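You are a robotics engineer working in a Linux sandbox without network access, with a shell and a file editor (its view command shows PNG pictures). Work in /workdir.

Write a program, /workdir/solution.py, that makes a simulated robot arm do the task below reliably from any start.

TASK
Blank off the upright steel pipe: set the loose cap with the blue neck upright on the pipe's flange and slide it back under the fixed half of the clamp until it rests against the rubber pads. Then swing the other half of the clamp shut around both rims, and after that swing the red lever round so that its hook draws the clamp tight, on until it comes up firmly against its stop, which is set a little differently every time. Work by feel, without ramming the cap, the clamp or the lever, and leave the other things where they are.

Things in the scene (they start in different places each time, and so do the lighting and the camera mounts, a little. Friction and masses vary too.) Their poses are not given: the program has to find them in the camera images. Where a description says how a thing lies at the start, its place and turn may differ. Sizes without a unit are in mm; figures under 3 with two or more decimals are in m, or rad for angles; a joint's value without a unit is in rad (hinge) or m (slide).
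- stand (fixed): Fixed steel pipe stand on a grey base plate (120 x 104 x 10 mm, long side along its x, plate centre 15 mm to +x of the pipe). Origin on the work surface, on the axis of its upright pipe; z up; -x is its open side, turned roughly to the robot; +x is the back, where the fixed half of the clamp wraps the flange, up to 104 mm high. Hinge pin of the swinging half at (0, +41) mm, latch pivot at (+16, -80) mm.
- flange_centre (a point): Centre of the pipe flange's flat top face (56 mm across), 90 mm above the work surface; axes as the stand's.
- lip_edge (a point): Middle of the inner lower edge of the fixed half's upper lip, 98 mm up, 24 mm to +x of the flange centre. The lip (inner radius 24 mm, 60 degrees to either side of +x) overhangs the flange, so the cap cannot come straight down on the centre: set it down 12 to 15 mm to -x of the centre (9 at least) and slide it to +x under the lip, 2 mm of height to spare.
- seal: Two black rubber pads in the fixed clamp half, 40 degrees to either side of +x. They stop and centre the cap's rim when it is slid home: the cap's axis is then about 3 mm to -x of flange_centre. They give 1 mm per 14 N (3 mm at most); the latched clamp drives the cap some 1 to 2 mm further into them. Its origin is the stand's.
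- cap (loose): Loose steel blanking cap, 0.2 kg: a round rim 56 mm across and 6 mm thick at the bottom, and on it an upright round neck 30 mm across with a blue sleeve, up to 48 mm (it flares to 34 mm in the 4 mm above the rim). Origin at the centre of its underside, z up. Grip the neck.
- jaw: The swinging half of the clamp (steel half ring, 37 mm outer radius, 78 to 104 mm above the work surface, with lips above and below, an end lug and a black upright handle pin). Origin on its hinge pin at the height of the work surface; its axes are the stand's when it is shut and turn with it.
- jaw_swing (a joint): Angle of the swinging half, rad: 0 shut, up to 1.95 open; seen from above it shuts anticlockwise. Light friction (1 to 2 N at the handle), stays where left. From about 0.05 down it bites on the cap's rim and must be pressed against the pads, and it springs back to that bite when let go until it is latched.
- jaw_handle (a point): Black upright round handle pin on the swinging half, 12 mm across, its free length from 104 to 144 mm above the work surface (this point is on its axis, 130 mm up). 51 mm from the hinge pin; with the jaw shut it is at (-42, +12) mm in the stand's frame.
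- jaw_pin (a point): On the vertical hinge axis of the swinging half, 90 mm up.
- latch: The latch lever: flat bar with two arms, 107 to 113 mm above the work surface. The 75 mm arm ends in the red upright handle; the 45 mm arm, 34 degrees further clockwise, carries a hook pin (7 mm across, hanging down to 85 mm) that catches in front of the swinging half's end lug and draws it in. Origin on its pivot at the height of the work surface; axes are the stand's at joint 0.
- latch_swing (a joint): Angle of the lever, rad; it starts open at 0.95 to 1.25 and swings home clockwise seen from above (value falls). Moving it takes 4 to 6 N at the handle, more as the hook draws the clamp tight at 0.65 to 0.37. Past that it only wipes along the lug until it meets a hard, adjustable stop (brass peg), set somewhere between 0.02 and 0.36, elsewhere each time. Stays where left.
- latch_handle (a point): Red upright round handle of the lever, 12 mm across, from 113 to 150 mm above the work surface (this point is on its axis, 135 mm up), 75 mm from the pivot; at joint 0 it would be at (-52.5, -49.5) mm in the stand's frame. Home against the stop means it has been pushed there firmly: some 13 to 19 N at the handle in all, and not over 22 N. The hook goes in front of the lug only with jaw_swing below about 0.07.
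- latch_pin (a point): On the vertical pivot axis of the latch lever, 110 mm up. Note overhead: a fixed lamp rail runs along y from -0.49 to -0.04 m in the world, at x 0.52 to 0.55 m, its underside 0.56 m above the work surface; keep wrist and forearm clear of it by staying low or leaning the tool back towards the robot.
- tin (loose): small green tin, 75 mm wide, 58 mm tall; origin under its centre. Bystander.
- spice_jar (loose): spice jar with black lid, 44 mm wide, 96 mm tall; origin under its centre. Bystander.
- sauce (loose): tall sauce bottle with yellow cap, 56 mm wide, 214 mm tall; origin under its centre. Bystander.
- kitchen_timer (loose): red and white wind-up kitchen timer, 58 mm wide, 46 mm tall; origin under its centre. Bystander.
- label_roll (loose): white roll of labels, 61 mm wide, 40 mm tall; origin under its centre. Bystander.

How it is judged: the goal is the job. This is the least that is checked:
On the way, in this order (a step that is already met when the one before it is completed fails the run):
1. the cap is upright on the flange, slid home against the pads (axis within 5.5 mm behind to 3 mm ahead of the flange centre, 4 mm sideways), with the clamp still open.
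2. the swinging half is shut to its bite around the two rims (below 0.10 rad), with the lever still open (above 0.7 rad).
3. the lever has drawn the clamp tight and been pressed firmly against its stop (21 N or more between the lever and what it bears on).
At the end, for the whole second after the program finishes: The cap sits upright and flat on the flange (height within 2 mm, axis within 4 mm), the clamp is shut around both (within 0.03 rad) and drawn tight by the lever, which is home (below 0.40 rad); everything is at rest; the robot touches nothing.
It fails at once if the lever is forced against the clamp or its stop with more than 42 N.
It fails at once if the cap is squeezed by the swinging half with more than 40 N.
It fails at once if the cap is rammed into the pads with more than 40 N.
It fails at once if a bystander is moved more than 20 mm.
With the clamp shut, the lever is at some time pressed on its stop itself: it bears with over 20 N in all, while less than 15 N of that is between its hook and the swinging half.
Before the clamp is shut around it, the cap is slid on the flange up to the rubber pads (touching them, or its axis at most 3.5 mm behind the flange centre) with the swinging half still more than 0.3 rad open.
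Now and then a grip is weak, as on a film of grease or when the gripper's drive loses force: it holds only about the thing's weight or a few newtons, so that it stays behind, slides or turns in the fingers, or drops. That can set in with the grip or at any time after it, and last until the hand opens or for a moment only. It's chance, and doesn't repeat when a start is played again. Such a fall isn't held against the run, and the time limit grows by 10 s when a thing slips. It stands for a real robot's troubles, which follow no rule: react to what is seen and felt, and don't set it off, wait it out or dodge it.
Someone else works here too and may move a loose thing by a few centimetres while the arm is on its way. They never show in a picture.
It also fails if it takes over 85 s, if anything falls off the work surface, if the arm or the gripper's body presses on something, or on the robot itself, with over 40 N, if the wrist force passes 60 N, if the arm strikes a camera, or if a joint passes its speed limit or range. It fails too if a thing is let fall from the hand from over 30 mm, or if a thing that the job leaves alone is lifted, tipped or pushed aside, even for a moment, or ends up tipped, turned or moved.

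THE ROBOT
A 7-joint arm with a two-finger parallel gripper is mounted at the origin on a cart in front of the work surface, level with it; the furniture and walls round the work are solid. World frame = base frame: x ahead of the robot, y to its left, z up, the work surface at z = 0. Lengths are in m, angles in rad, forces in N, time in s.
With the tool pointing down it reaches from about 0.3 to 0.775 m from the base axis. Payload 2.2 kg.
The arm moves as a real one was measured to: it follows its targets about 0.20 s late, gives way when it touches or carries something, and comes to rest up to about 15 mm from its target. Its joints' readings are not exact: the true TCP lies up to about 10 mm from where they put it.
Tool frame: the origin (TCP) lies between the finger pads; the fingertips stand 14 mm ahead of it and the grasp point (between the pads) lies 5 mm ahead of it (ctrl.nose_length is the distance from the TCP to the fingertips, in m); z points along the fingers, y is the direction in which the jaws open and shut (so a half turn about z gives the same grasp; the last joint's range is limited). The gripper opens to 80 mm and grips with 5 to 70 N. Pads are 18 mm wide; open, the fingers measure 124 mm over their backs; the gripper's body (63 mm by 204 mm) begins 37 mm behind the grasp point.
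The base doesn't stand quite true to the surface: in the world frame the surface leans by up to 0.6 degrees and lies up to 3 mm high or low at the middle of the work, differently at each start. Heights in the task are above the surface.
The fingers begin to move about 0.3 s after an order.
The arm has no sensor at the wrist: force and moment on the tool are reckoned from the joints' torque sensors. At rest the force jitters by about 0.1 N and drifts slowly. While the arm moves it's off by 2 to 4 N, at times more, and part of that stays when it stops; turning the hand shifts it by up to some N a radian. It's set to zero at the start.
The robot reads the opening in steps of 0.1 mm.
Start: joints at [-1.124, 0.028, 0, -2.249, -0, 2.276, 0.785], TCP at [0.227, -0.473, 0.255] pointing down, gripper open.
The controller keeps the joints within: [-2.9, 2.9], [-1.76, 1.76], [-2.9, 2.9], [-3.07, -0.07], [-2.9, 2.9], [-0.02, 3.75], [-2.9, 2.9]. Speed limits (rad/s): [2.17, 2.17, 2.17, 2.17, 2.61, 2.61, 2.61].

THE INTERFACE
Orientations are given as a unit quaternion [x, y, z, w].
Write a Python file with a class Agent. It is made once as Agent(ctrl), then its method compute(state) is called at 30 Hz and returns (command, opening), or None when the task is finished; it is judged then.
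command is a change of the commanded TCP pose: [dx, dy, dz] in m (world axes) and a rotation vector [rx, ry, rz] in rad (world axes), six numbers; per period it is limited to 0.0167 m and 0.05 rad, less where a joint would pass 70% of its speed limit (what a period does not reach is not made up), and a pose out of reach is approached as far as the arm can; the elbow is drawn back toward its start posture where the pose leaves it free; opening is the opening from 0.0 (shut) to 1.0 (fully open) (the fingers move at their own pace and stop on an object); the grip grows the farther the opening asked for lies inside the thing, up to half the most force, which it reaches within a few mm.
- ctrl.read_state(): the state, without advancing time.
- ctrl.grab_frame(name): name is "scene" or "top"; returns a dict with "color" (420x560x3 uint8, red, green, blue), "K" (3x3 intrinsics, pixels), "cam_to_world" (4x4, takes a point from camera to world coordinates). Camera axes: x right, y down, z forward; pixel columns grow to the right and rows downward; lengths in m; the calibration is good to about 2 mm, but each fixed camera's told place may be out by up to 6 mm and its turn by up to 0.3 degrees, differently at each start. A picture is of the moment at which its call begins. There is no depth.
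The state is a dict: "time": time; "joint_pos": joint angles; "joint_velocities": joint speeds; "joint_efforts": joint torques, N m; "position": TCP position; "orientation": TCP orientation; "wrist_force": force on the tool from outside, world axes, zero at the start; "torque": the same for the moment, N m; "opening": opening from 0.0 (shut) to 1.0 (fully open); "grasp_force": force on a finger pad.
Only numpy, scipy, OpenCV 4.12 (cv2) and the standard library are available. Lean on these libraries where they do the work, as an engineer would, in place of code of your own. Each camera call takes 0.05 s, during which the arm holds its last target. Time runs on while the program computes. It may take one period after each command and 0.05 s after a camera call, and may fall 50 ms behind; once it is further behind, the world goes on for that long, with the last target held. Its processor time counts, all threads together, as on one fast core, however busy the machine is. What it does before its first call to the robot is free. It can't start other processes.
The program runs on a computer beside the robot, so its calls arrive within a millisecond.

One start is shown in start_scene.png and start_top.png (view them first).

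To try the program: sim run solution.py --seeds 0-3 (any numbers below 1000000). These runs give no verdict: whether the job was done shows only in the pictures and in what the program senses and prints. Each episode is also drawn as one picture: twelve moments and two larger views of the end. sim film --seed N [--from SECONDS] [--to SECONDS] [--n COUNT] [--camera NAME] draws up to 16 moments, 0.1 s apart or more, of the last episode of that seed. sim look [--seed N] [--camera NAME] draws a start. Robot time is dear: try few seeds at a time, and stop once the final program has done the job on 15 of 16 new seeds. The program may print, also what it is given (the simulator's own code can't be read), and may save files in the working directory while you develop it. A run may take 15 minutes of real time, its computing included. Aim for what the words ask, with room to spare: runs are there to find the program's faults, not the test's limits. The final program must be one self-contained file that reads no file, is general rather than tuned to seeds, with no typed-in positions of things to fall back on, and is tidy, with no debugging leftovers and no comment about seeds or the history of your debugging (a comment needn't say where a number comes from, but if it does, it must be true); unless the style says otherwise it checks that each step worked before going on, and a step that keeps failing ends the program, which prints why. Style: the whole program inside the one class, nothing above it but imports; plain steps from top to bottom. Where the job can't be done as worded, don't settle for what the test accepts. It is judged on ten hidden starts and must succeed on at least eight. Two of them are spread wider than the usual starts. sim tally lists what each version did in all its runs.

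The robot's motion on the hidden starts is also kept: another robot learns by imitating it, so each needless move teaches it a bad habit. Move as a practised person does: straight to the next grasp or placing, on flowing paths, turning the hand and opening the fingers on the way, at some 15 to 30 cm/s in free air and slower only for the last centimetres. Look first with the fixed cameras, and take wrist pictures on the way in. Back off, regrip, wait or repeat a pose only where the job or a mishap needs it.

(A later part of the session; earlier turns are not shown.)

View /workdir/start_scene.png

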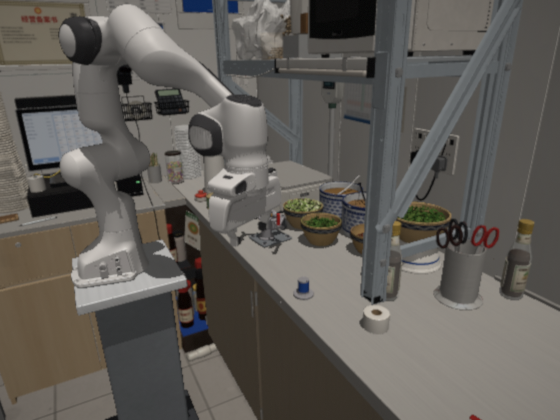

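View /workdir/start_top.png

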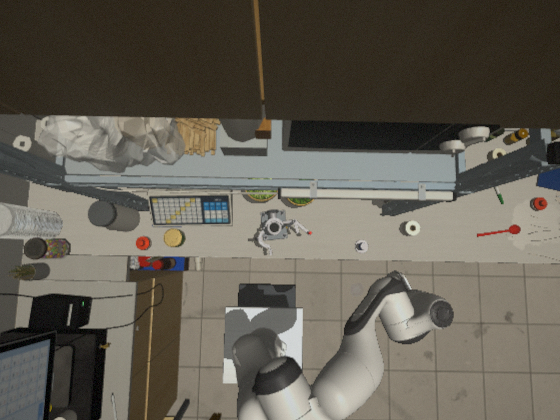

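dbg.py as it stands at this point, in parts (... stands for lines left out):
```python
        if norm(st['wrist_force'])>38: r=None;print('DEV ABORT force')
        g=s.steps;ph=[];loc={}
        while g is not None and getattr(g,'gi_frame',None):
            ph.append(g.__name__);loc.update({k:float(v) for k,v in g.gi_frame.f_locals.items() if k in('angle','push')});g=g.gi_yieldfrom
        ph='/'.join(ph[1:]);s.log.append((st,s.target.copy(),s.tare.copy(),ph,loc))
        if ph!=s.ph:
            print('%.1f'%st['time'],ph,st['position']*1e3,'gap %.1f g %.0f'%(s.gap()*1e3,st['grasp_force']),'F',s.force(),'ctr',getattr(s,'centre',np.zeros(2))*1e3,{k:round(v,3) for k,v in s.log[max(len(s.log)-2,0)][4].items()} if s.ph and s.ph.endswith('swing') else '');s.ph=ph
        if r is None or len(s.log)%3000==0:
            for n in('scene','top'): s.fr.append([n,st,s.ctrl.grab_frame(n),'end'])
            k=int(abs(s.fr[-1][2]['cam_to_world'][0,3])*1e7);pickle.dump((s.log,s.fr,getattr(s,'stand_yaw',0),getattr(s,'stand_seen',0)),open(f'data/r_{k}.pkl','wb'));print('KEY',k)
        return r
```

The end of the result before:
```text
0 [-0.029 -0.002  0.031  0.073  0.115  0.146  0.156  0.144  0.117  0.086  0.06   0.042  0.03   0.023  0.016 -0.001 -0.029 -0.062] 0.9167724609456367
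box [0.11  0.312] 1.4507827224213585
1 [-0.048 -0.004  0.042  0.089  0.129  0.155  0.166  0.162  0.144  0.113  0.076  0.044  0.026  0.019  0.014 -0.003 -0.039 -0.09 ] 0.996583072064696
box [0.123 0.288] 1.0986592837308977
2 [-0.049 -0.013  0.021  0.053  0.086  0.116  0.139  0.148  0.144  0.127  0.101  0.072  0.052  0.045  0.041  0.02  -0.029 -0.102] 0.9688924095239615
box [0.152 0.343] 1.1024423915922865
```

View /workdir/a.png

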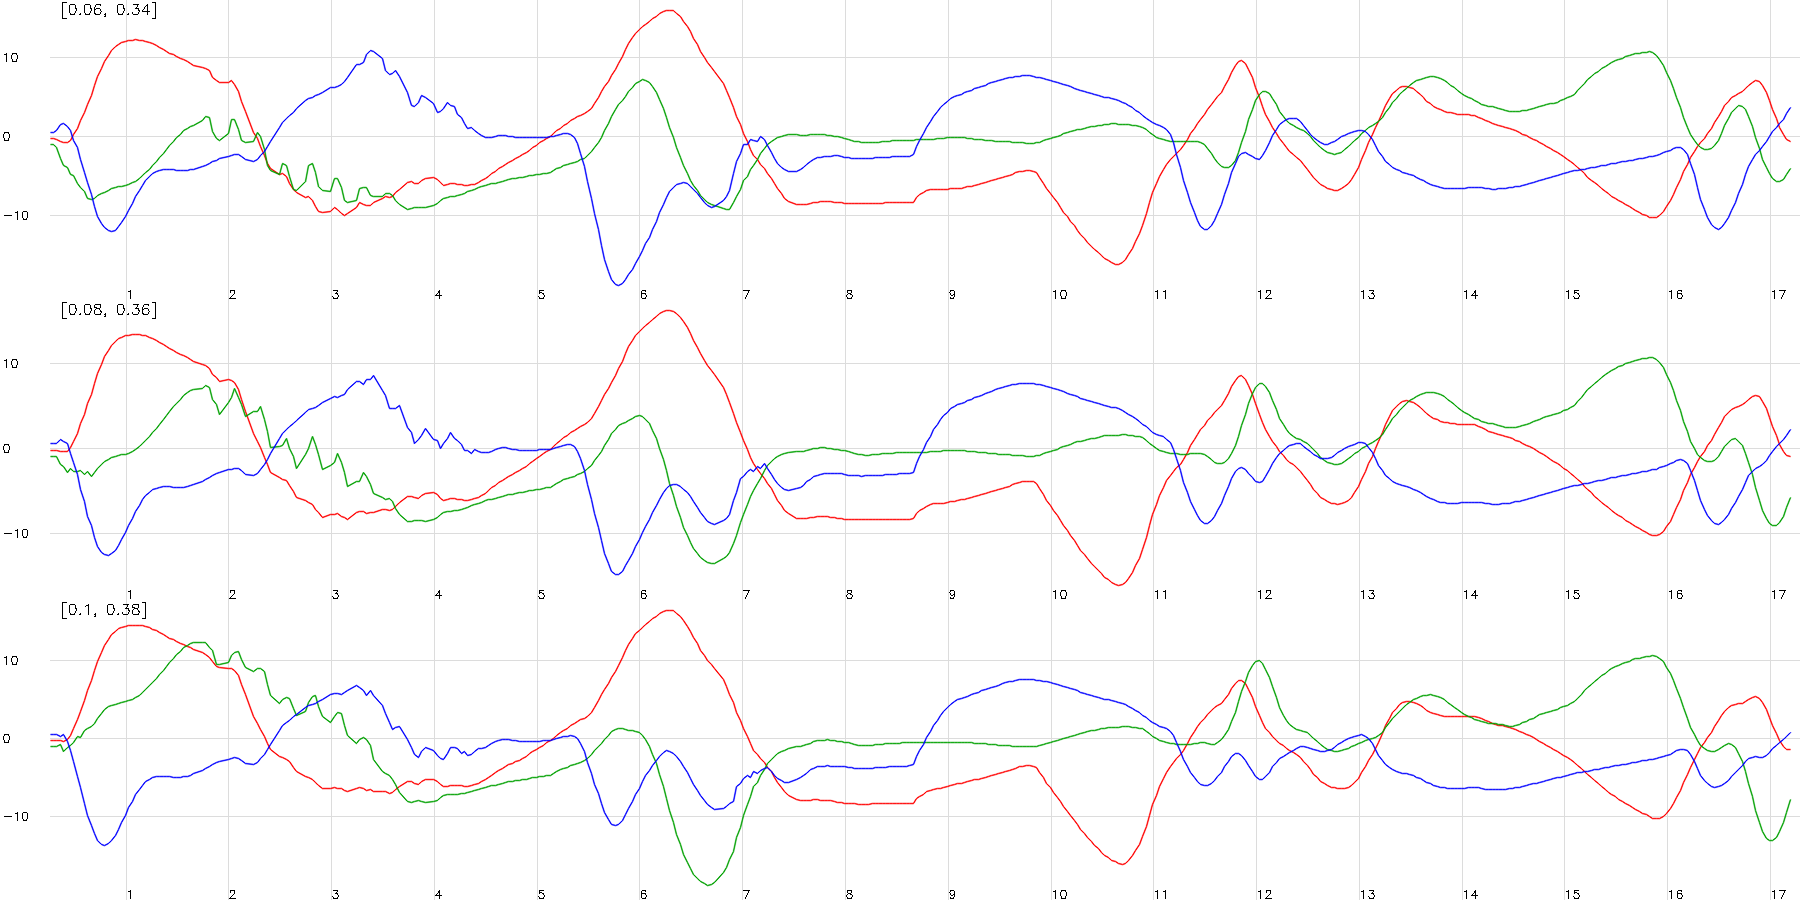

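```bash
cd /workdir; cat > ed.py <<'E'
s=open('solution.py').read()
a=s.index('    FLANGE_Z = 0.090');b=s.index('    # ------------------------------------------------------------------ seeing')
s=s[:a]+'''    FLANGE_Z = 0.090
    SET_DOWN = 0.015       # the cap lands this far in front of the flange centre
    SEATED = 0.0025        # and stops this far in front of it, pressed on the pads
    GRIP_Z = 0.038         # TCP above the cap's underside
    HANDLE_Z = 0.138       # TCP height when pushing a handle
    CRUISE_Z = 0.215       # TCP height at which a carried cap clears both handles
    FULL_WIDTH = 0.080
    FORK_WIDTH = 0.034     # finger gap round a handle
    FORK_PLAY = 0.011      # room this leaves on either side of the handle
    LAG = (0.19, 0.18, 0.24, 0.22)   # how late the arm follows in x, y, z and yaw
    PERIOD = 1 / 30
    RETRIES = 3

    def __init__(self, ctrl):
        self.ctrl = ctrl
        self.state = ctrl.read_state()
        self.recent = deque(maxlen=40)
        self.dt = self.PERIOD
        self.width = self.FULL_WIDTH
        self.yaw_goal = self.hand().as_euler("xyz")[2]
        self.target = np.r_[self.state["position"], self.yaw_goal]
        self.sent = deque([[self.state["time"], *self.target]], maxlen=12)
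        self.velocity = np.zeros(3)
        self.yaw_rate = 0.0
        self.tare = np.zeros(3)
        # Where each camera sees the hand, less where the joints put it.
        self.skew = {"top": np.zeros(3), "scene": np.zeros(3)}
        # What the scene camera's view of the fingers adds to the top camera's of the wrist.
        self.trim = np.zeros(3)
        # Height of the work surface as the joints read it.
        self.level = 0.0
        self.steps = self.job()

    def compute(self, state):
        self.dt = np.clip(state["time"] - self.state["time"], self.PERIOD, 0.1)
        self.state = state
        self.recent.append(state)
        try:
            return next(self.steps, None)
        except self.Failed as reason:
            print(f"Stopped: {reason}")
            return None

    # ------------------------------------------------------------------ the job

    def job(self):
        top = self.look("top")
        self.find_stand(top)
        held = yield from self.fetch_cap(self.find_cap(top))

        retries = 0
        while not (held and (yield from self.set_cap_down()) and (yield from self.slide_cap())):
            retries = self.one_more(retries, "the cap does not get home against the pads")
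            held = yield from self.recover_cap()
        yield from self.let_go(0.052)

        retries = 0
        while not (yield from self.shut_jaw()):
            retries = self.one_more(retries, "the swinging half does not shut")

        retries = 0
        while not (yield from self.latch()):
            retries = self.one_more(retries, "the lever does not get to its stop")
        yield from self.rise(0.18)
        yield from self.come_to_rest()

    def one_more(self, retries, trouble):
        if retries == self.RETRIES:
            raise self.Failed(trouble)
        print(f"Trying again: {trouble}")
        return retries + 1

    # ------------------------------------------------------------------ the cap

    def fetch_cap(self, cap):
        """Bring the cap from the work surface to the flange; True if it is still held."""
        goal = yield from self.approach_cap(cap)
        return goal is not None and (yield from self.grip(goal)) and (yield from self.carry_cap())

    def approach_cap(self, cap):
        """Bring the open fingers round the cap's neck, watching it in case it is moved.

        The top camera places the cap until the arm hides it. The scene camera follows it
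        from then on, and lines it up with the fingers. Returns the TCP goal if reached.
        """
        scene = self.look("scene")
        eye = scene["cam_to_world"][:3, 3]
        seen = self.find_cap(scene, cap)
        if cap is None and seen is None:
            raise self.Failed("no upright cap is to be seen")
        if cap is None:
            cap = seen
        mismatch = None if seen is None else seen - cap
        self.yaw_goal = self.grip_yaw(cap, eye)
        goal = cap - self.skew["top"] + self.trim + [0, 0, self.GRIP_Z]
        for tick, command in enumerate(self.reach(goal, 0.085, self.CRUISE_Z)):
            yield command
            here = self.state["position"]
            distance = norm((goal - here)[:2])
            if tick % 6 != 5 or distance > 0.45 or here[2] < 0.08:
                continue
            if tick % 12 == 5 and here[2] > 0.15:
                top = self.look("top")
                again = self.find_cap(top, cap) if distance > 0.2 else None
                if again is not None:
                    if seen is not None and norm(again - cap) < 0.006:
                        mismatch = seen - again
                    cap, seen = again, None
            else:
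                again = self.find_cap(self.look("scene"), cap)
                if again is not None:
                    seen = again
                    if mismatch is not None and norm(seen - mismatch - cap) > 0.008:
                        cap = seen - mismatch
            place = cap - self.skew["top"]
            if seen is not None:
                self.trim = self.across(seen - self.skew["scene"] - place, seen - eye)
                self.level = self.trim[2] = np.clip(self.trim[2], -0.01, 0.01)
            goal[:] = place + self.trim + [0, 0, self.GRIP_Z]
            if self.room(cap, self.yaw_goal) < 0.015:
                self.yaw_goal = self.grip_yaw(cap, eye)
        self.last_cap = cap, seen
        return None if self.bumped() else goal

    def grip_yaw(self, cap, eye):
        """A hand yaw that shows the far pad to the scene camera and clears the clamp."""
        yaws = self.bearing(cap - eye) - np.pi / 2 + np.array([0.5, 0.8, -0.5, -0.8, -1.1])
        return max(yaws, key=lambda yaw: min(self.room(cap, yaw), 0.025))

    def room(self, place, yaw):
        """Distance from the gripper's body at a place to the clamp's outlying parts."""
        local = self.turned((self.outliers() - place[:2]).T, -yaw).T
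        return np.max(np.abs(local) - [0.032, 0.102], axis=1).min()

    def outliers(self):
        """Points along the open swinging half and the lever."""
        hinge = self.JAW[0]
        jaw = [hinge + self.turned(point - hinge, -self.jaw_angle)
               for point in (self.JAW[1], [-0.037, 0], [-0.026, -0.026], [0, -0.055])]
        lever = [self.LEVER[0], self.handle(self.LEVER, self.lever_angle)]
        return np.array([self.on_stand(point) for point in jaw + lever])

    def grip(self, goal):
        self.width = 0.0
        for _ in range(60):
            yield self.drive(4 * (goal - self.ahead()))
            if self.gap() < 0.04 and abs(self.change("opening", 2)) < 0.004:
                break
        return self.holding()

    def carry_cap(self):
        """Carry the cap over the handles to just above the open side of the flange."""
        self.centre = (self.bore - self.skew["top"] + self.trim)[:2]
        nearest = norm(self.outliers() - self.state["position"][:2], axis=1).min()
        yield from self.rise(np.interp(nearest, [0.12, 0.24], [0.16, 0.06]))
        self.yaw_goal = self.stand_yaw
        height = self.FLANGE_Z + self.GRIP_Z + 0.014
        goal = np.r_[self.on_stand([-self.SET_DOWN, 0]), self.level + height]
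        looked = False
        for command in self.reach(goal, height + 0.02, self.CRUISE_Z):
            yield command
            if not self.holding():
                return False
            if not looked and norm((goal - self.state["position"])[:2]) < 0.07:
                looked = True
                self.look("top")
                self.centre = (self.bore - self.skew["top"] + self.trim)[:2]
                goal[:2] = self.on_stand([-self.SET_DOWN, 0])
        self.landing = goal[:2]
        self.tare = self.usual_force(15)
        return True

    def set_cap_down(self):
        """Lower the cap until the flange bears it."""
        lowest = self.level + self.FLANGE_Z + self.GRIP_Z - 0.008
        while self.holding() and self.state["position"][2] > lowest:
            yield self.drive(np.r_[3 * (self.landing - self.ahead()[:2]), -0.022])
            if self.bumped() or (self.force()[2] > 3 and self.change("position", 3)[2] > -0.0008):
                return True
        return False

    def slide_cap(self):
        """Slide the cap under the lip up to the pads, which centre it and fix the stand's place."""
        inward = np.r_[self.turned([1, 0], self.stand_yaw), 0]
        side = np.cross([0, 0, 1], inward)
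        for _ in range(180):
            force = self.force()
            push, nudge = -force @ inward, force @ side
            felt = (self.state["position"] + self.hand().apply([0, 0, self.GRIP_Z])
                    + self.SEATED * inward)[:2]
            beyond = (felt - self.centre) @ inward[:2]
            if not self.holding() or beyond > 0.010:
                break
            if push > 8.5 and norm(self.change("position", 6)) < 0.0006:
                if beyond < -0.007:
                    break
                self.centre = felt
                return True
            yield self.drive(inward * np.clip(0.004 * (12 - push), -0.02, 0.022)
                             + side * 0.003 * (nudge - np.clip(nudge, -1, 1))
                             + [0, 0, 0.002 * (force[2] - 5)])
        return False

    def let_go(self, width):
        """Open the fingers while taking the strain out of the arm."""
        self.width = width
        for _ in range(40):
            yield self.drive(4 * (self.state["position"] - self.target[:3]))
            if self.gap() > 0.034:
                break

    def recover_cap(self):
        """After a slip or a miss, find the cap again and bring it back to the flange."""
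        yield from self.come_to_rest()
        resting = self.level + self.FLANGE_Z + self.GRIP_Z
        if self.holding() and self.state["position"][2] > resting + 0.008:
            # It may be riding on the lip, where it must not be let go.
            self.landing = self.on_stand([-self.SET_DOWN - 0.005, 0])
            above = self.state["position"][2] + 0.006
            yield from self.reach(np.r_[self.landing, above], *[above - self.level] * 2)
            yield from self.set_cap_down()
        yield from self.let_go(self.FULL_WIDTH)
        yield from self.rise(0.165 if self.state["position"][2] > 0.11 else 0.09)
        yield from self.come_to_rest()

        scene = self.look("scene")
        cap, before = self.last_cap
        seen = self.find_cap(scene, cap)
        if seen is not None and before is not None:
            return (yield from self.fetch_cap(cap + seen - before))

        offset = self.find_cap_on_flange(scene)
        if offset is not None:
            self.landing = self.on_stand([offset, 0])
            self.width = 0.06
            goal = np.r_[self.landing, resting]
            yield from self.reach(goal, 0.17, 0.18)
            return not self.bumped() and (yield from self.grip(goal))

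        # Draw the hand back out of the top camera's view of the work.
        goal = np.r_[0.32, self.state["position"][1], self.level + self.CRUISE_Z]
        yield from self.reach(goal, self.CRUISE_Z, self.CRUISE_Z)
        top = self.look("top")
        self.find_stand(top)
        return (yield from self.fetch_cap(self.find_cap(top)))

    # ------------------------------------------------------------------ the clamp

    def shut_jaw(self):
        """Push the swinging half round until it bites on the rims."""
        yield from self.straddle(self.JAW, self.jaw_angle)
        self.jaw_angle, firm = yield from self.swing(self.JAW, 8.0, 0.12)
        yield from self.ease_off(self.JAW)
        return firm and self.jaw_angle < 0.12

    def latch(self):
        """Push the lever round until it stands firmly against its stop."""
        yield from self.straddle(self.LEVER, self.lever_angle)
        self.lever_angle, firm = yield from self.swing(self.LEVER, 16.5, 0.45)
        yield from self.ease_off(self.LEVER)
        return firm and self.lever_angle < 0.42

    def on_stand(self, point):
        return self.centre + self.turned(point, self.stand_yaw)

    def handle(self, part, angle):
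        """A part's handle in the stand's frame."""
        pivot, home, sense = part
        return pivot + self.turned(home - pivot, sense * angle)

    def fork_yaw(self, part, angle):
        """Hand yaw that keeps a pad behind the handle and the fingers off the cap."""
        return self.stand_yaw + 0.05 - (0.45 * max(angle, 0) if part is self.JAW else 0)

    def straddle(self, part, angle):
        """Hop over to a handle and come down with a finger on either side of it."""
        goal = np.r_[self.on_stand(self.handle(part, angle)), self.level + self.HANDLE_Z]
        for width in (self.FORK_WIDTH, self.FORK_WIDTH + 0.02):
            yield from self.rise(0.158)
            self.width, self.yaw_goal = width, self.fork_yaw(part, angle)
            yield from self.reach(goal, 0.172, 0.18)
            if not self.bumped():
                self.width = self.FORK_WIDTH
                return
        raise self.Failed("the fingers do not get round the handle")

    def swing(self, part, firmness, slow_below):
        """Push a handle along its arc until it stands still under the given force.

        Returns the joint's angle, and whether it came to that stand.
        """
        pivot, home, sense = part
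        axis, radius = self.on_stand(pivot), norm(home - pivot)
        zero = self.stand_yaw + self.bearing(home - pivot)
        before = None
        for _ in range(360):
            pin = self.state["position"] + self.hand().apply([0, sense * self.FORK_PLAY, 0])
            spoke = pin[:2] - axis
            angle = sense * self.bearing(self.turned(spoke, -zero))
            outward = spoke / norm(spoke)
            onward = self.turned(outward, -sense * np.pi / 2)
            push = -self.force()[:2] @ onward
            if push > firmness - 1 and norm(self.change("position", 8)[:2]) < 0.0006:
                return angle, True
            if angle < -0.15:
                break
            pace = np.interp(angle, [slow_below, slow_below + 0.45], [0.024, 0.08])
            flow = onward * pace * np.clip((firmness - push) / 5, -1, 1)
            flow += 3 * (radius - norm(spoke)) * outward
            # The target leads the yielding arm, and that lead has to turn with the arc.
            if before is not None:
                lead = self.target[:2] - self.state["position"][:2]
                flow += (self.turned(lead, sense * (angle - before)) - lead) / self.dt
            before, self.yaw_goal = angle, self.fork_yaw(part, angle - 0.2)
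            yield self.drive(np.r_[flow, 3 * (self.level + self.HANDLE_Z - self.ahead()[2])])
        return angle, False

    def ease_off(self, part):
        """Take the load off a handle and bring the pad away from it."""
        goal = self.state["position"] + self.hand().apply([0, part[2] * 0.008, 0])
        while norm(goal - self.target[:3]) > 0.003:
            yield self.drive(self.limited(8 * (goal - self.target[:3]), 0.1))

    # ------------------------------------------------------------------ moving

    def rise(self, height):
        while self.ahead()[2] < self.level + height:
            yield self.drive([0, 0, 0.18])

    def come_to_rest(self):
        while norm(self.velocity) > 0 or norm(self.ahead() - self.state["position"]) > 0.001:
            yield self.drive(np.zeros(3))

    def reach(self, goal, hover, cruise):
        """Arch over to a goal, which may shift meanwhile; sink below hover once lined up.

        Ends early if the hand comes down on something.
        """
        for _ in range(360):
            here = self.ahead()
            way = (goal - here)[:2]
            distance = norm(way)
            off = max(distance, 0.7 * norm((goal - self.state["position"])[:2]))
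            if off < 0.003 and abs(goal[2] - here[2]) < 0.004:
                return
            if self.velocity[2] < 0 and self.bumped():
                return
            climb = np.interp(off, [0.004, 0.008, 0.05],
                              [goal[2], self.level + hover, self.level + cruise]) - here[2]
            pace = min(np.sqrt(0.8 * distance), 5 * distance,
                       np.interp(climb, [0.02, 0.14], [0.27, 0.08]))
            yield self.drive(np.r_[way * pace / max(distance, 1e-6),
                                   np.clip(5 * climb, -0.15, 0.22)])
        raise self.Failed("the arm does not get to its goal")

    def drive(self, velocity):
        """One period's command: ease into a velocity, keep the hand upright, turn it."""
        dt = self.dt
        self.velocity += self.limited(velocity - self.velocity, 1.0 * dt)
        move = self.limited(self.velocity * dt, 0.016)
        rate = np.clip(5 * (self.yaw_goal - self.target[3]), -1.2, 1.2)
        self.yaw_rate += np.clip(rate - self.yaw_rate, -5 * dt, 5 * dt)
        turn = np.clip(self.yaw_rate * dt, -0.045, 0.045)
        upright = Rotation.from_euler("xz", [np.pi, self.due()[3]])
        twist = 1.5 * dt * (upright * self.hand().inv()).as_rotvec() + [0, 0, turn]
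        self.target += np.r_[move, turn]
        self.sent.append([self.state["time"] + self.PERIOD, *self.target])
        return np.r_[move, twist], self.width / self.FULL_WIDTH

    def due(self):
        """The earlier target that the lagging arm is following just now."""
        times, *columns = np.transpose(self.sent)
        return np.array([np.interp(self.state["time"] - lag, times, column)
                         for lag, column in zip(self.LAG, columns)])

    def ahead(self):
        """Where the TCP will be once the arm has caught up with its commands."""
        return self.state["position"] + (self.target - self.due())[:3]

    # ------------------------------------------------------------------ feeling

    def hand(self):
        return Rotation.from_quat(self.state["orientation"])

    def gap(self):
        return self.state["opening"] * self.FULL_WIDTH

    def holding(self):
        return self.width == 0 and 0.025 < self.gap() < 0.036

    def history(self, key, periods):
        return np.array([state[key] for state in self.recent][-periods:])

    def change(self, key, periods):
        return self.state[key] - self.history(key, periods + 1)[0]

    def usual_force(self, periods):
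        return np.median(self.history("wrist_force", periods), axis=0)

    def force(self):
        return self.history("wrist_force", 3).mean(axis=0) - self.tare

    def bumped(self):
        return self.force()[2] > 14

'''+s[b:]
s=s.replace('self.stand_seen','self.bore')
a=s.index('    def find_cap(self');b=s.index('    def spots(')
s=s[:a]+'''    def find_cap(self, view, near=None, least=0.78):
        """The upright cap's place as this camera sees it, or None."""
        base = 0 if near is None else near[2]
        shape = [(self.rings(0.028, 0, 0.006), 0.15), (self.rings(0.015, 0.010, 0.046), 1),
                 (self.rings(0.015, 0.046, 0.048), 0.15)]
        found = [self.match(view, "blue", shape, np.r_[spot[:2], base], 0.02, 2)
                 for spot in self.spots(view, "blue", 1.5, base + 0.028, near)]
        place, score = max(found, key=lambda item: item[1], default=(None, 0))
        return place if score > least else None

    def find_cap_on_flange(self, scene):
        """How far along the stand's x the cap stands on the flange, or None if it does not."""
        flange = np.r_[self.centre, self.level + self.FLANGE_Z] + self.skew["scene"]
        seen = self.find_cap(scene, flange, least=0.55)
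        if seen is None:
            return None
        ray = (seen - scene["cam_to_world"][:3, 3])[:2]
        axes = np.c_[self.turned([1, 0], self.stand_yaw), ray / norm(ray)]
        offset, depth = np.linalg.solve(axes, (seen - flange)[:2])
        return offset if -0.03 < offset < 0.01 and abs(depth) < 0.04 else None

'''+s[b:]
open('solution.py','w').write(s)
E
python3 ed.py; sed -i "s/s.target.copy()/s.target[:3].copy()/; s/'stand_seen'/'bore'/; s/'ctr',/'trim',s.trim*1e3,'ctr',/; s/k in('angle','push')/k in('angle','push','beyond')/" dbg.py; sh go.sh 7-10; cat run.log; python3 pl.py 7 4 30
```

View /workdir/a.png

```text
seed 7: ran (27.16 s, 0.12 s of it while the program computed)
  peaks (forces smoothed over 0.04 s; joint_speed as a share of its limit): {'wrist_N': 16.05, 'joint_speed': 0.58}
  printed:
    0.0 fetch_cap/approach_cap [ 226.9 -473.6  255. ] gap 80.0 g 0 F [0. 0. 0.] trim [0. 0. 0.] ctr [465.6 -21.3] 
    4.6 fetch_cap/grip [413.1 272.6  58.2] gap 80.0 g 0 F [-3.2  3.1  2.3] trim [6.  0.4 6.3] ctr [465.6 -21.3] 
    5.6 fetch_cap/carry_cap/rise [418.3 273.4  45.2] gap 28.4 g 35 F [-5.7  0.7  6.3] trim [6.  0.4 6.3] ctr [472.3 -20.9] 
    5.9 fetch_cap/carry_cap [420.  275.6  50.1] gap 28.4 g 35 F [-3.7  1.1 -3.3] trim [6.  0.4 6.3] ctr [472.3 -20.9] 
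    8.1 set_cap_down [452.6 -16.5 161.4] gap 28.4 g 35 F [ 0.2 -0.6 -1.4] trim [6.  0.4 6.3] ctr [470.3 -19.6] 
    9.4 slide_cap [456.5 -17.2 133.7] gap 28.4 g 35 F [-1.7 -0.4  3.1] trim [6.  0.4 6.3] ctr [470.3 -19.6] 
    10.5 let_go [468.4 -19.7 133.9] gap 28.4 g 35 F [-8.7  1.5  6.2] trim [6.  0.4 6.3] ctr [471.1 -20. ] 
    10.9 shut_jaw/straddle/rise [468.6 -20.  133.7] gap 34.6 g 0 F [-1.6  1.5  0.4] trim [6.  0.4 6.3] ctr [471.1 -20. ] 
    11.1 shut_jaw/straddle/reach [469.4 -20.6 134.7] gap 51.7 g 0 F [-0.7  1.7 -0.5] trim [6.  0.4 6.3] ctr [471.1 -20. ] 
    12.9 shut_jaw/swing [447.2  63.3 146.9] gap 34.0 g 0 F [2.5 0.9 2.9] trim [6.  0.4 6.3] ctr [471.1 -20. ] 
    15.2 shut_jaw/ease_off [435.1 -18.4 147.3] gap 34.1 g 2 F [-3.5  3.2  2.3] trim [6.  0.4 6.3] ctr [471.1 -20. ] {'angle': -0.145, 'push': 4.535}
    Trying again: the swinging half does not shut
    15.5 shut_jaw/straddle/rise [438.2 -19.2 146.1] gap 34.0 g 0 F [-1.2 -1.4  1.2] trim [6.  0.4 6.3] ctr [471.1 -20. ] 
    15.7 shut_jaw/straddle/reach [437.5 -15.1 145.8] gap 34.0 g 0 F [-0.8 -3.1  1.7] trim [6.  0.4 6.3] ctr [471.1 -20. ] 
    16.5 shut_jaw/swing [432.1  -8.2 157.6] gap 34.0 g 0 F [ 1.2 -1.   2.3] trim [6.  0.4 6.3] ctr [471.1 -20. ] 
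    17.6 shut_jaw/ease_off [434.6 -18.7 145.9] gap 34.1 g 3 F [-1.8  6.   2.5] trim [6.  0.4 6.3] ctr [471.1 -20. ] {'angle': -0.15, 'push': 5.557}
    Trying again: the swinging half does not shut
    17.9 shut_jaw/straddle/rise [434.7 -18.  145.9] gap 34.0 g 0 F [-1.1  1.6  0.4] trim [6.  0.4 6.3] ctr [471.1 -20. ] 
    18.1 shut_jaw/straddle/reach [435.1 -14.9 146. ] gap 34.0 g 0 F [-1.  -1.1  1.1] trim [6.  0.4 6.3] ctr [471.1 -20. ] 
    18.9 shut_jaw/swing [432.1  -8.9 157.6] gap 34.0 g 0 F [ 0.3 -1.   2.3] trim [6.  0.4 6.3] ctr [471.1 -20. ] 
    20.5 shut_jaw/ease_off [433.8 -18.5 145.5] gap 34.1 g 2 F [-2.3  7.   2.7] trim [6.  0.4 6.3] ctr [471.1 -20. ] {'angle': -0.137, 'push': 6.923}
    20.8 latch/straddle/rise [433.8 -17.9 145.5] gap 34.0 g 0 F [-1.   2.4  1.1] trim [6.  0.4 6.3] ctr [471.1 -20. ] 
    21.0 latch/straddle/reach [434.  -14.8 145.6] gap 34.0 g 0 F [-0.2  0.3  0.7] trim [6.  0.4 6.3] ctr [471.1 -20. ] 
    22.5 latch/swing [ 406.4 -139.6  159.7] gap 34.0 g 0 F [ 0.7 -0.5  3. ] trim [6.  0.4 6.3] ctr [471.1 -20. ] 
    24.6 latch/ease_off [401.4 -76.4 142.4] gap 34.1 g 7 F [ -8.4 -14.3  -0.9] trim [6.  0.4 6.3] ctr [471.1 -20. ] {'angle': 0.39, 'push': 15.404}
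    25.1 rise [402.8 -78.  142. ] gap 34.0 g 0 F [-0.7 -2.6  1.3] trim [6.  0.4 6.3] ctr [471.1 -20. ] 
    25.4 come_to_rest [403.6 -83.2 147.3] gap 34.0 g 0 F [0.4 0.6 1.1] trim [6.  0.4 6.3] ctr [471.1 -20. ] 
    25.8  [405.3 -83.1 194.6] gap 34.0 g 0 F [ 0.3 -0.4  0.2] trim [6.  0.4 6.3] ctr [471.1 -20. ] 
    KEY 4038532
seed 8: ran (22.01 s, 0.16 s of it while the program computed)
  peaks (forces smoothed over 0.04 s; joint_speed as a share of its limit): {'wrist_N': 17.19, 'joint_speed': 0.52}; upsets: ['cap was moved 16 mm at 1.4 s']
  printed:
    0.0 fetch_cap/approach_cap [ 226.9 -473.6  255. ] gap 80.0 g 0 F [0. 0. 0.] trim [0. 0. 0.] ctr [472.5  47.5] 
    2.6 fetch_cap/grip [ 424.9 -373.2   55.4] gap 80.0 g 0 F [5.6 0.9 1.3] trim [ 7.8 -2.8  2.7] ctr [472.5  47.5] 
    3.6 fetch_cap/carry_cap/rise [ 427.7 -375.5   42.2] gap 28.4 g 35 F [6.1 1.1 3.1] trim [ 7.8 -2.8  2.7] ctr [481.1  48.1] 
    3.8 fetch_cap/carry_cap [ 427.8 -375.5   42.3] gap 28.4 g 35 F [6.1 1.  2.5] trim [ 7.8 -2.8  2.7] ctr [481.1  48.1] 
    6.4 set_cap_down [459.9  45.  160.8] gap 28.4 g 35 F [ 0.5  0.9 -0.5] trim [ 7.8 -2.8  2.7] ctr [478.4  48.9] 
    7.6 slide_cap [463.9  46.8 130.9] gap 28.4 g 35 F [-1.6  0.6  6.4] trim [ 7.8 -2.8  2.7] ctr [478.4  48.9] 
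    9.3 let_go [483.4  48.  131.8] gap 28.4 g 35 F [-10.5  -0.    6.7] trim [ 7.8 -2.8  2.7] ctr [485.5  48. ] 
    9.7 shut_jaw/straddle/rise [484.5  47.5 131.9] gap 34.6 g 0 F [-1.2  1.7  1.2] trim [ 7.8 -2.8  2.7] ctr [485.5  48. ] 
    10.0 shut_jaw/straddle/reach [485.9  46.1 132.6] gap 51.4 g 0 F [-1.1  1.8  1.3] trim [ 7.8 -2.8  2.7] ctr [485.5  48. ] 
    11.7 shut_jaw/swing [433.  114.7 151. ] gap 34.0 g 0 F [-3.2 -1.6  1.4] trim [ 7.8 -2.8  2.7] ctr [485.5  48. ] 
    14.2 shut_jaw/ease_off [443.8  43.7 141.5] gap 34.1 g 2 F [-5.6  6.2  1. ] trim [ 7.8 -2.8  2.7] ctr [485.5  48. ] {'angle': 0.011, 'push': 8.497}
    14.5 latch/straddle/rise [443.8  44.5 141.5] gap 34.0 g 0 F [-1.2  3.1  0.3] trim [ 7.8 -2.8  2.7] ctr [485.5  48. ] 
    14.7 latch/straddle/reach [443.7  46.4 141.5] gap 34.0 g 0 F [0.4 1.4 0.1] trim [ 7.8 -2.8  2.7] ctr [485.5  48. ] 
    16.3 latch/swing [459.6 -84.6 152.2] gap 34.0 g 0 F [-0.9 -0.5  2.5] trim [ 7.8 -2.8  2.7] ctr [485.5  48. ] 
    19.4 latch/ease_off [434.4  -6.4 138.7] gap 34.1 g 7 F [ -2.3 -15.4  -7. ] trim [ 7.8 -2.8  2.7] ctr [485.5  48. ] {'angle': 0.127, 'push': 15.423}
    19.9 rise [438.5  -7.4 140.2] gap 34.0 g 0 F [-2.3  0.6 -0.2] trim [ 7.8 -2.8  2.7] ctr [485.5  48. ] 
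    20.2 come_to_rest [439.4 -12.2 144.3] gap 34.0 g 0 F [-0.8  1.5 -1.2] trim [ 7.8 -2.8  2.7] ctr [485.5  48. ] 
    20.6  [440.4 -12.3 190.8] gap 34.0 g 0 F [ 0.2  1.6 -0.1] trim [ 7.8 -2.8  2.7] ctr [485.5  48. ] 
    KEY 3895608
seed 9: ran (29.46 s, 0.12 s of it while the program computed)
  peaks (forces smoothed over 0.04 s; joint_speed as a share of its limit): {'wrist_N': 8.97, 'joint_speed': 0.56}; upsets: ['cap was moved 22 mm at 1.4 s']
  printed:
    0.0 fetch_cap/approach_cap [ 226.9 -473.6  255. ] gap 80.0 g 0 F [0. 0. 0.] trim [0. 0. 0.] ctr [482.1 -36.9] 
    2.7 fetch_cap/grip [ 390.3 -357.2   55.5] gap 80.0 g 0 F [-1.6  2.9 -0.5] trim [ 6.3 -1.8  2.3] ctr [482.1 -36.9] 
    3.6 fetch_cap/carry_cap/rise [ 391.9 -360.8   41.5] gap 28.4 g 35 F [-0.3  5.6  0.6] trim [ 6.3 -1.8  2.3] ctr [482.3 -40.6] 
    4.1 fetch_cap/carry_cap [ 394.4 -364.4   56.1] gap 28.4 g 35 F [-0.2  6.6 -8.1] trim [ 6.3 -1.8  2.3] ctr [482.3 -40.6] 
    6.5 set_cap_down [461.9 -41.9 151.6] gap 28.4 g 35 F [ 0.9 -0.3 -0.1] trim [ 6.3 -1.8  2.3] ctr [480.8 -39.4] 
    7.7 slide_cap [467.  -41.4 129.6] gap 28.4 g 35 F [-0.6  0.4  3.3] trim [ 6.3 -1.8  2.3] ctr [480.8 -39.4] 
    8.9 let_go [482.8 -41.2 129.8] gap 28.4 g 35 F [-9.   0.7  7. ] trim [ 6.3 -1.8  2.3] ctr [485.3 -41.1] 
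    9.3 shut_jaw/straddle/rise [482.9 -41.4 129.6] gap 34.6 g 0 F [-1.7  0.9  1.8] trim [ 6.3 -1.8  2.3] ctr [485.3 -41.1] 
    9.5 shut_jaw/straddle/reach [483.7 -42.7 130.8] gap 51.7 g 0 F [-1.3  1.1  0.6] trim [ 6.3 -1.8  2.3] ctr [485.3 -41.1] 
    11.3 shut_jaw/swing [449.1  43.  146.1] gap 34.0 g 0 F [-0.1 -2.3  4.7] trim [ 6.3 -1.8  2.3] ctr [485.3 -41.1] 
    14.0 shut_jaw/ease_off [452.  -48.1 141.2] gap 34.0 g 0 F [-1.4  1.7  1.1] trim [ 6.3 -1.8  2.3] ctr [485.3 -41.1] {'angle': -0.135, 'push': 2.636}
    Trying again: the swinging half does not shut
    14.3 shut_jaw/straddle/rise [454.  -53.8 140.1] gap 34.0 g 0 F [-0.3  1.1  1.6] trim [ 6.3 -1.8  2.3] ctr [485.3 -41.1] 
    14.5 shut_jaw/straddle/reach [454.3 -46.9 140. ] gap 34.0 g 0 F [ 1.1 -2.5  1.2] trim [ 6.3 -1.8  2.3] ctr [485.3 -41.1] 
    15.4 shut_jaw/swing [443.8 -39.5 150.8] gap 34.0 g 0 F [0.1 0.9 2.8] trim [ 6.3 -1.8  2.3] ctr [485.3 -41.1] 
    16.7 shut_jaw/ease_off [446.2 -44.9 141.4] gap 34.1 g 3 F [-2.7  7.2  5.4] trim [ 6.3 -1.8  2.3] ctr [485.3 -41.1] {'angle': -0.021, 'push': 6.993}
    17.0 latch/straddle/rise [446.3 -43.9 141.4] gap 34.0 g 0 F [-0.8  0.9  3.5] trim [ 6.3 -1.8  2.3] ctr [485.3 -41.1] 
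    17.2 latch/straddle/reach [446.7 -41.6 141.6] gap 34.0 g 0 F [-0.5 -1.1  1.6] trim [ 6.3 -1.8  2.3] ctr [485.3 -41.1] 
    18.8 latch/swing [ 462.4 -176.6  151.2] gap 34.0 g 0 F [-0.1  1.4  2.7] trim [ 6.3 -1.8  2.3] ctr [485.3 -41.1] 
    21.3 latch/ease_off [444.8 -77.  141.5] gap 34.0 g 0 F [-0.8 -0.6  0.9] trim [ 6.3 -1.8  2.3] ctr [485.3 -41.1] {'angle': -0.141, 'push': 0.912}
    Trying again: the lever does not get to its stop
    21.6 latch/straddle/rise [444.4 -75.1 141.1] gap 34.0 g 0 F [0.2 1.1 2. ] trim [ 6.3 -1.8  2.3] ctr [485.3 -41.1] 
    21.8 latch/straddle/reach [443.9 -79.6 141.2] gap 34.0 g 0 F [-0.6  2.7  1.2] trim [ 6.3 -1.8  2.3] ctr [485.3 -41.1] 
    22.7 latch/swing [440.9 -85.4 150.8] gap 34.0 g 0 F [ 0.8 -0.2  4.3] trim [ 6.3 -1.8  2.3] ctr [485.3 -41.1] 
    23.6 latch/ease_off [442.7 -75.6 141.1] gap 34.0 g 0 F [ 0.  -0.4  2.1] trim [ 6.3 -1.8  2.3] ctr [485.3 -41.1] {'angle': -0.147, 'push': -0.25}
    Trying again: the lever does not get to its stop
    23.8 latch/straddle/rise [442.9 -74.9 141. ] gap 34.0 g 0 F [-0.8 -2.4  2.2] trim [ 6.3 -1.8  2.3] ctr [485.3 -41.1] 
    24.0 latch/straddle/reach [442.8 -77.3 141.2] gap 34.0 g 0 F [-0.8 -0.1  2.3] trim [ 6.3 -1.8  2.3] ctr [485.3 -41.1] 
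    24.8 latch/swing [441.1 -85.5 152.6] gap 34.0 g 0 F [0.4 0.7 5.1] trim [ 6.3 -1.8  2.3] ctr [485.3 -41.1] 
    25.7 latch/ease_off [442.5 -75.5 141.1] gap 34.0 g 0 F [-0.9 -1.2  2.6] trim [ 6.3 -1.8  2.3] ctr [485.3 -41.1] {'angle': -0.145, 'push': 1.536}
    Trying again: the lever does not get to its stop
    25.9 latch/straddle/rise [442.7 -75.2 141. ] gap 34.0 g 0 F [-1.  -2.3  2.7] trim [ 6.3 -1.8  2.3] ctr [485.3 -41.1] 
    26.1 latch/straddle/reach [442.6 -77.6 141.2] gap 34.0 g 0 F [-0.8  0.8  2. ] trim [ 6.3 -1.8  2.3] ctr [485.3 -41.1] 
    27.0 latch/swing [441.2 -85.3 152.4] gap 34.0 g 0 F [-0.9  1.4  3.6] trim [ 6.3 -1.8  2.3] ctr [485.3 -41.1] 
    27.8 latch/ease_off [442.6 -76.  141.1] gap 34.0 g 0 F [ 1.1 -0.9  2.7] trim [ 6.3 -1.8  2.3] ctr [485.3 -41.1] {'angle': -0.141, 'push': 0.282}
    Stopped: the lever does not get to its stop
    28.1  [442.8 -75.3 141. ] gap 34.0 g 0 F [-0.3 -1.5  1.6] trim [ 6.3 -1.8  2.3] ctr [485.3 -41.1] 
    KEY 3929517
seed 10: ran (23.39 s, 0.09 s of it while the program computed)
  peaks (forces smoothed over 0.04 s; joint_speed as a share of its limit): {'wrist_N': 14.77, 'joint_speed': 0.57}
  printed:
    0.0 fetch_cap/approach_cap [ 226.9 -473.6  255. ] gap 80.0 g 0 F [0. 0. 0.] trim [0. 0. 0.] ctr [488.8  26.9] 
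    4.9 fetch_cap/grip [434.9 338.9  58.2] gap 80.0 g 0 F [-0.9 -2.4  1.4] trim [10.2 -0.5  7.8] ctr [488.8  26.9] 
    5.8 fetch_cap/carry_cap/rise [436.3 339.2  46.2] gap 28.4 g 35 F [-2.5 -3.7  5.7] trim [10.2 -0.5  7.8] ctr [496.8  23.5] 
    6.0 fetch_cap/carry_cap [436.5 339.5  46.6] gap 28.4 g 35 F [-0.9 -2.8 -0.6] trim [10.2 -0.5  7.8] ctr [496.8  23.5] 
    8.5 set_cap_down [479.   27.8 161.9] gap 28.4 g 35 F [0.3 0.5 0.5] trim [10.2 -0.5  7.8] ctr [497.7  25.7] 
    9.9 slide_cap [484.7  28.5 135. ] gap 28.4 g 35 F [-3.2 -0.4  3.5] trim [10.2 -0.5  7.8] ctr [497.7  25.7] 
    10.9 let_go [494.6  27.  135.2] gap 28.4 g 35 F [-9.   0.3  7.9] trim [10.2 -0.5  7.8] ctr [497.2  26.6] 
    11.3 shut_jaw/straddle/rise [494.6  26.6 134.7] gap 34.6 g 0 F [-3.   0.2  0.5] trim [10.2 -0.5  7.8] ctr [497.2  26.6] 
    11.6 shut_jaw/straddle/reach [495.5  26.  135.5] gap 51.7 g 0 F [-2.  -0.4 -0.6] trim [10.2 -0.5  7.8] ctr [497.2  26.6] 
    13.2 shut_jaw/swing [474.6 108.7 148.4] gap 34.0 g 0 F [-0.9  1.1  2.4] trim [10.2 -0.5  7.8] ctr [497.2  26.6] 
    16.2 shut_jaw/ease_off [461.3  29.3 147.6] gap 34.1 g 3 F [-6.3  5.2  1.3] trim [10.2 -0.5  7.8] ctr [497.2  26.6] {'angle': -0.142, 'push': 7.6}
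    16.5 latch/straddle/rise [461.2  30.2 147.5] gap 34.0 g 0 F [-1.9  0.3 -0.7] trim [10.2 -0.5  7.8] ctr [497.2  26.6] 
    16.7 latch/straddle/reach [461.2  32.4 147.6] gap 34.0 g 0 F [-0.5 -2.1 -1. ] trim [10.2 -0.5  7.8] ctr [497.2  26.6] 
    18.4 latch/swing [426.9 -86.9 154.7] gap 34.0 g 0 F [ 0.3 -0.   1.7] trim [10.2 -0.5  7.8] ctr [497.2  26.6] 
    20.8 latch/ease_off [428.2 -19.8 144.3] gap 34.1 g 6 F [-12.3 -12.2   2.2] trim [10.2 -0.5  7.8] ctr [497.2  26.6] {'angle': 0.273, 'push': 15.298}
    21.3 rise [429.5 -20.9 144.5] gap 34.0 g 0 F [-3.  -3.6  0.5] trim [10.2 -0.5  7.8] ctr [497.2  26.6] 
    21.6 come_to_rest [431.4 -24.7 149.5] gap 34.0 g 0 F [-0.8 -0.4 -1.5] trim [10.2 -0.5  7.8] ctr [497.2  26.6] 
    22.0  [431.7 -24.6 196.5] gap 34.0 g 0 F [ 0.2 -1.2 -1.4] trim [10.2 -0.5  7.8] ctr [497.2  26.6] 
    KEY 4081219
seed 7 drawn, picture: /workdir/pics/film_43_7.png
seed 8 drawn, picture: /workdir/pics/film_43_8.png
seed 9 drawn, picture: /workdir/pics/film_43_9.png
seed 10 drawn, picture: /workdir/pics/film_43_10.png
4 run
```

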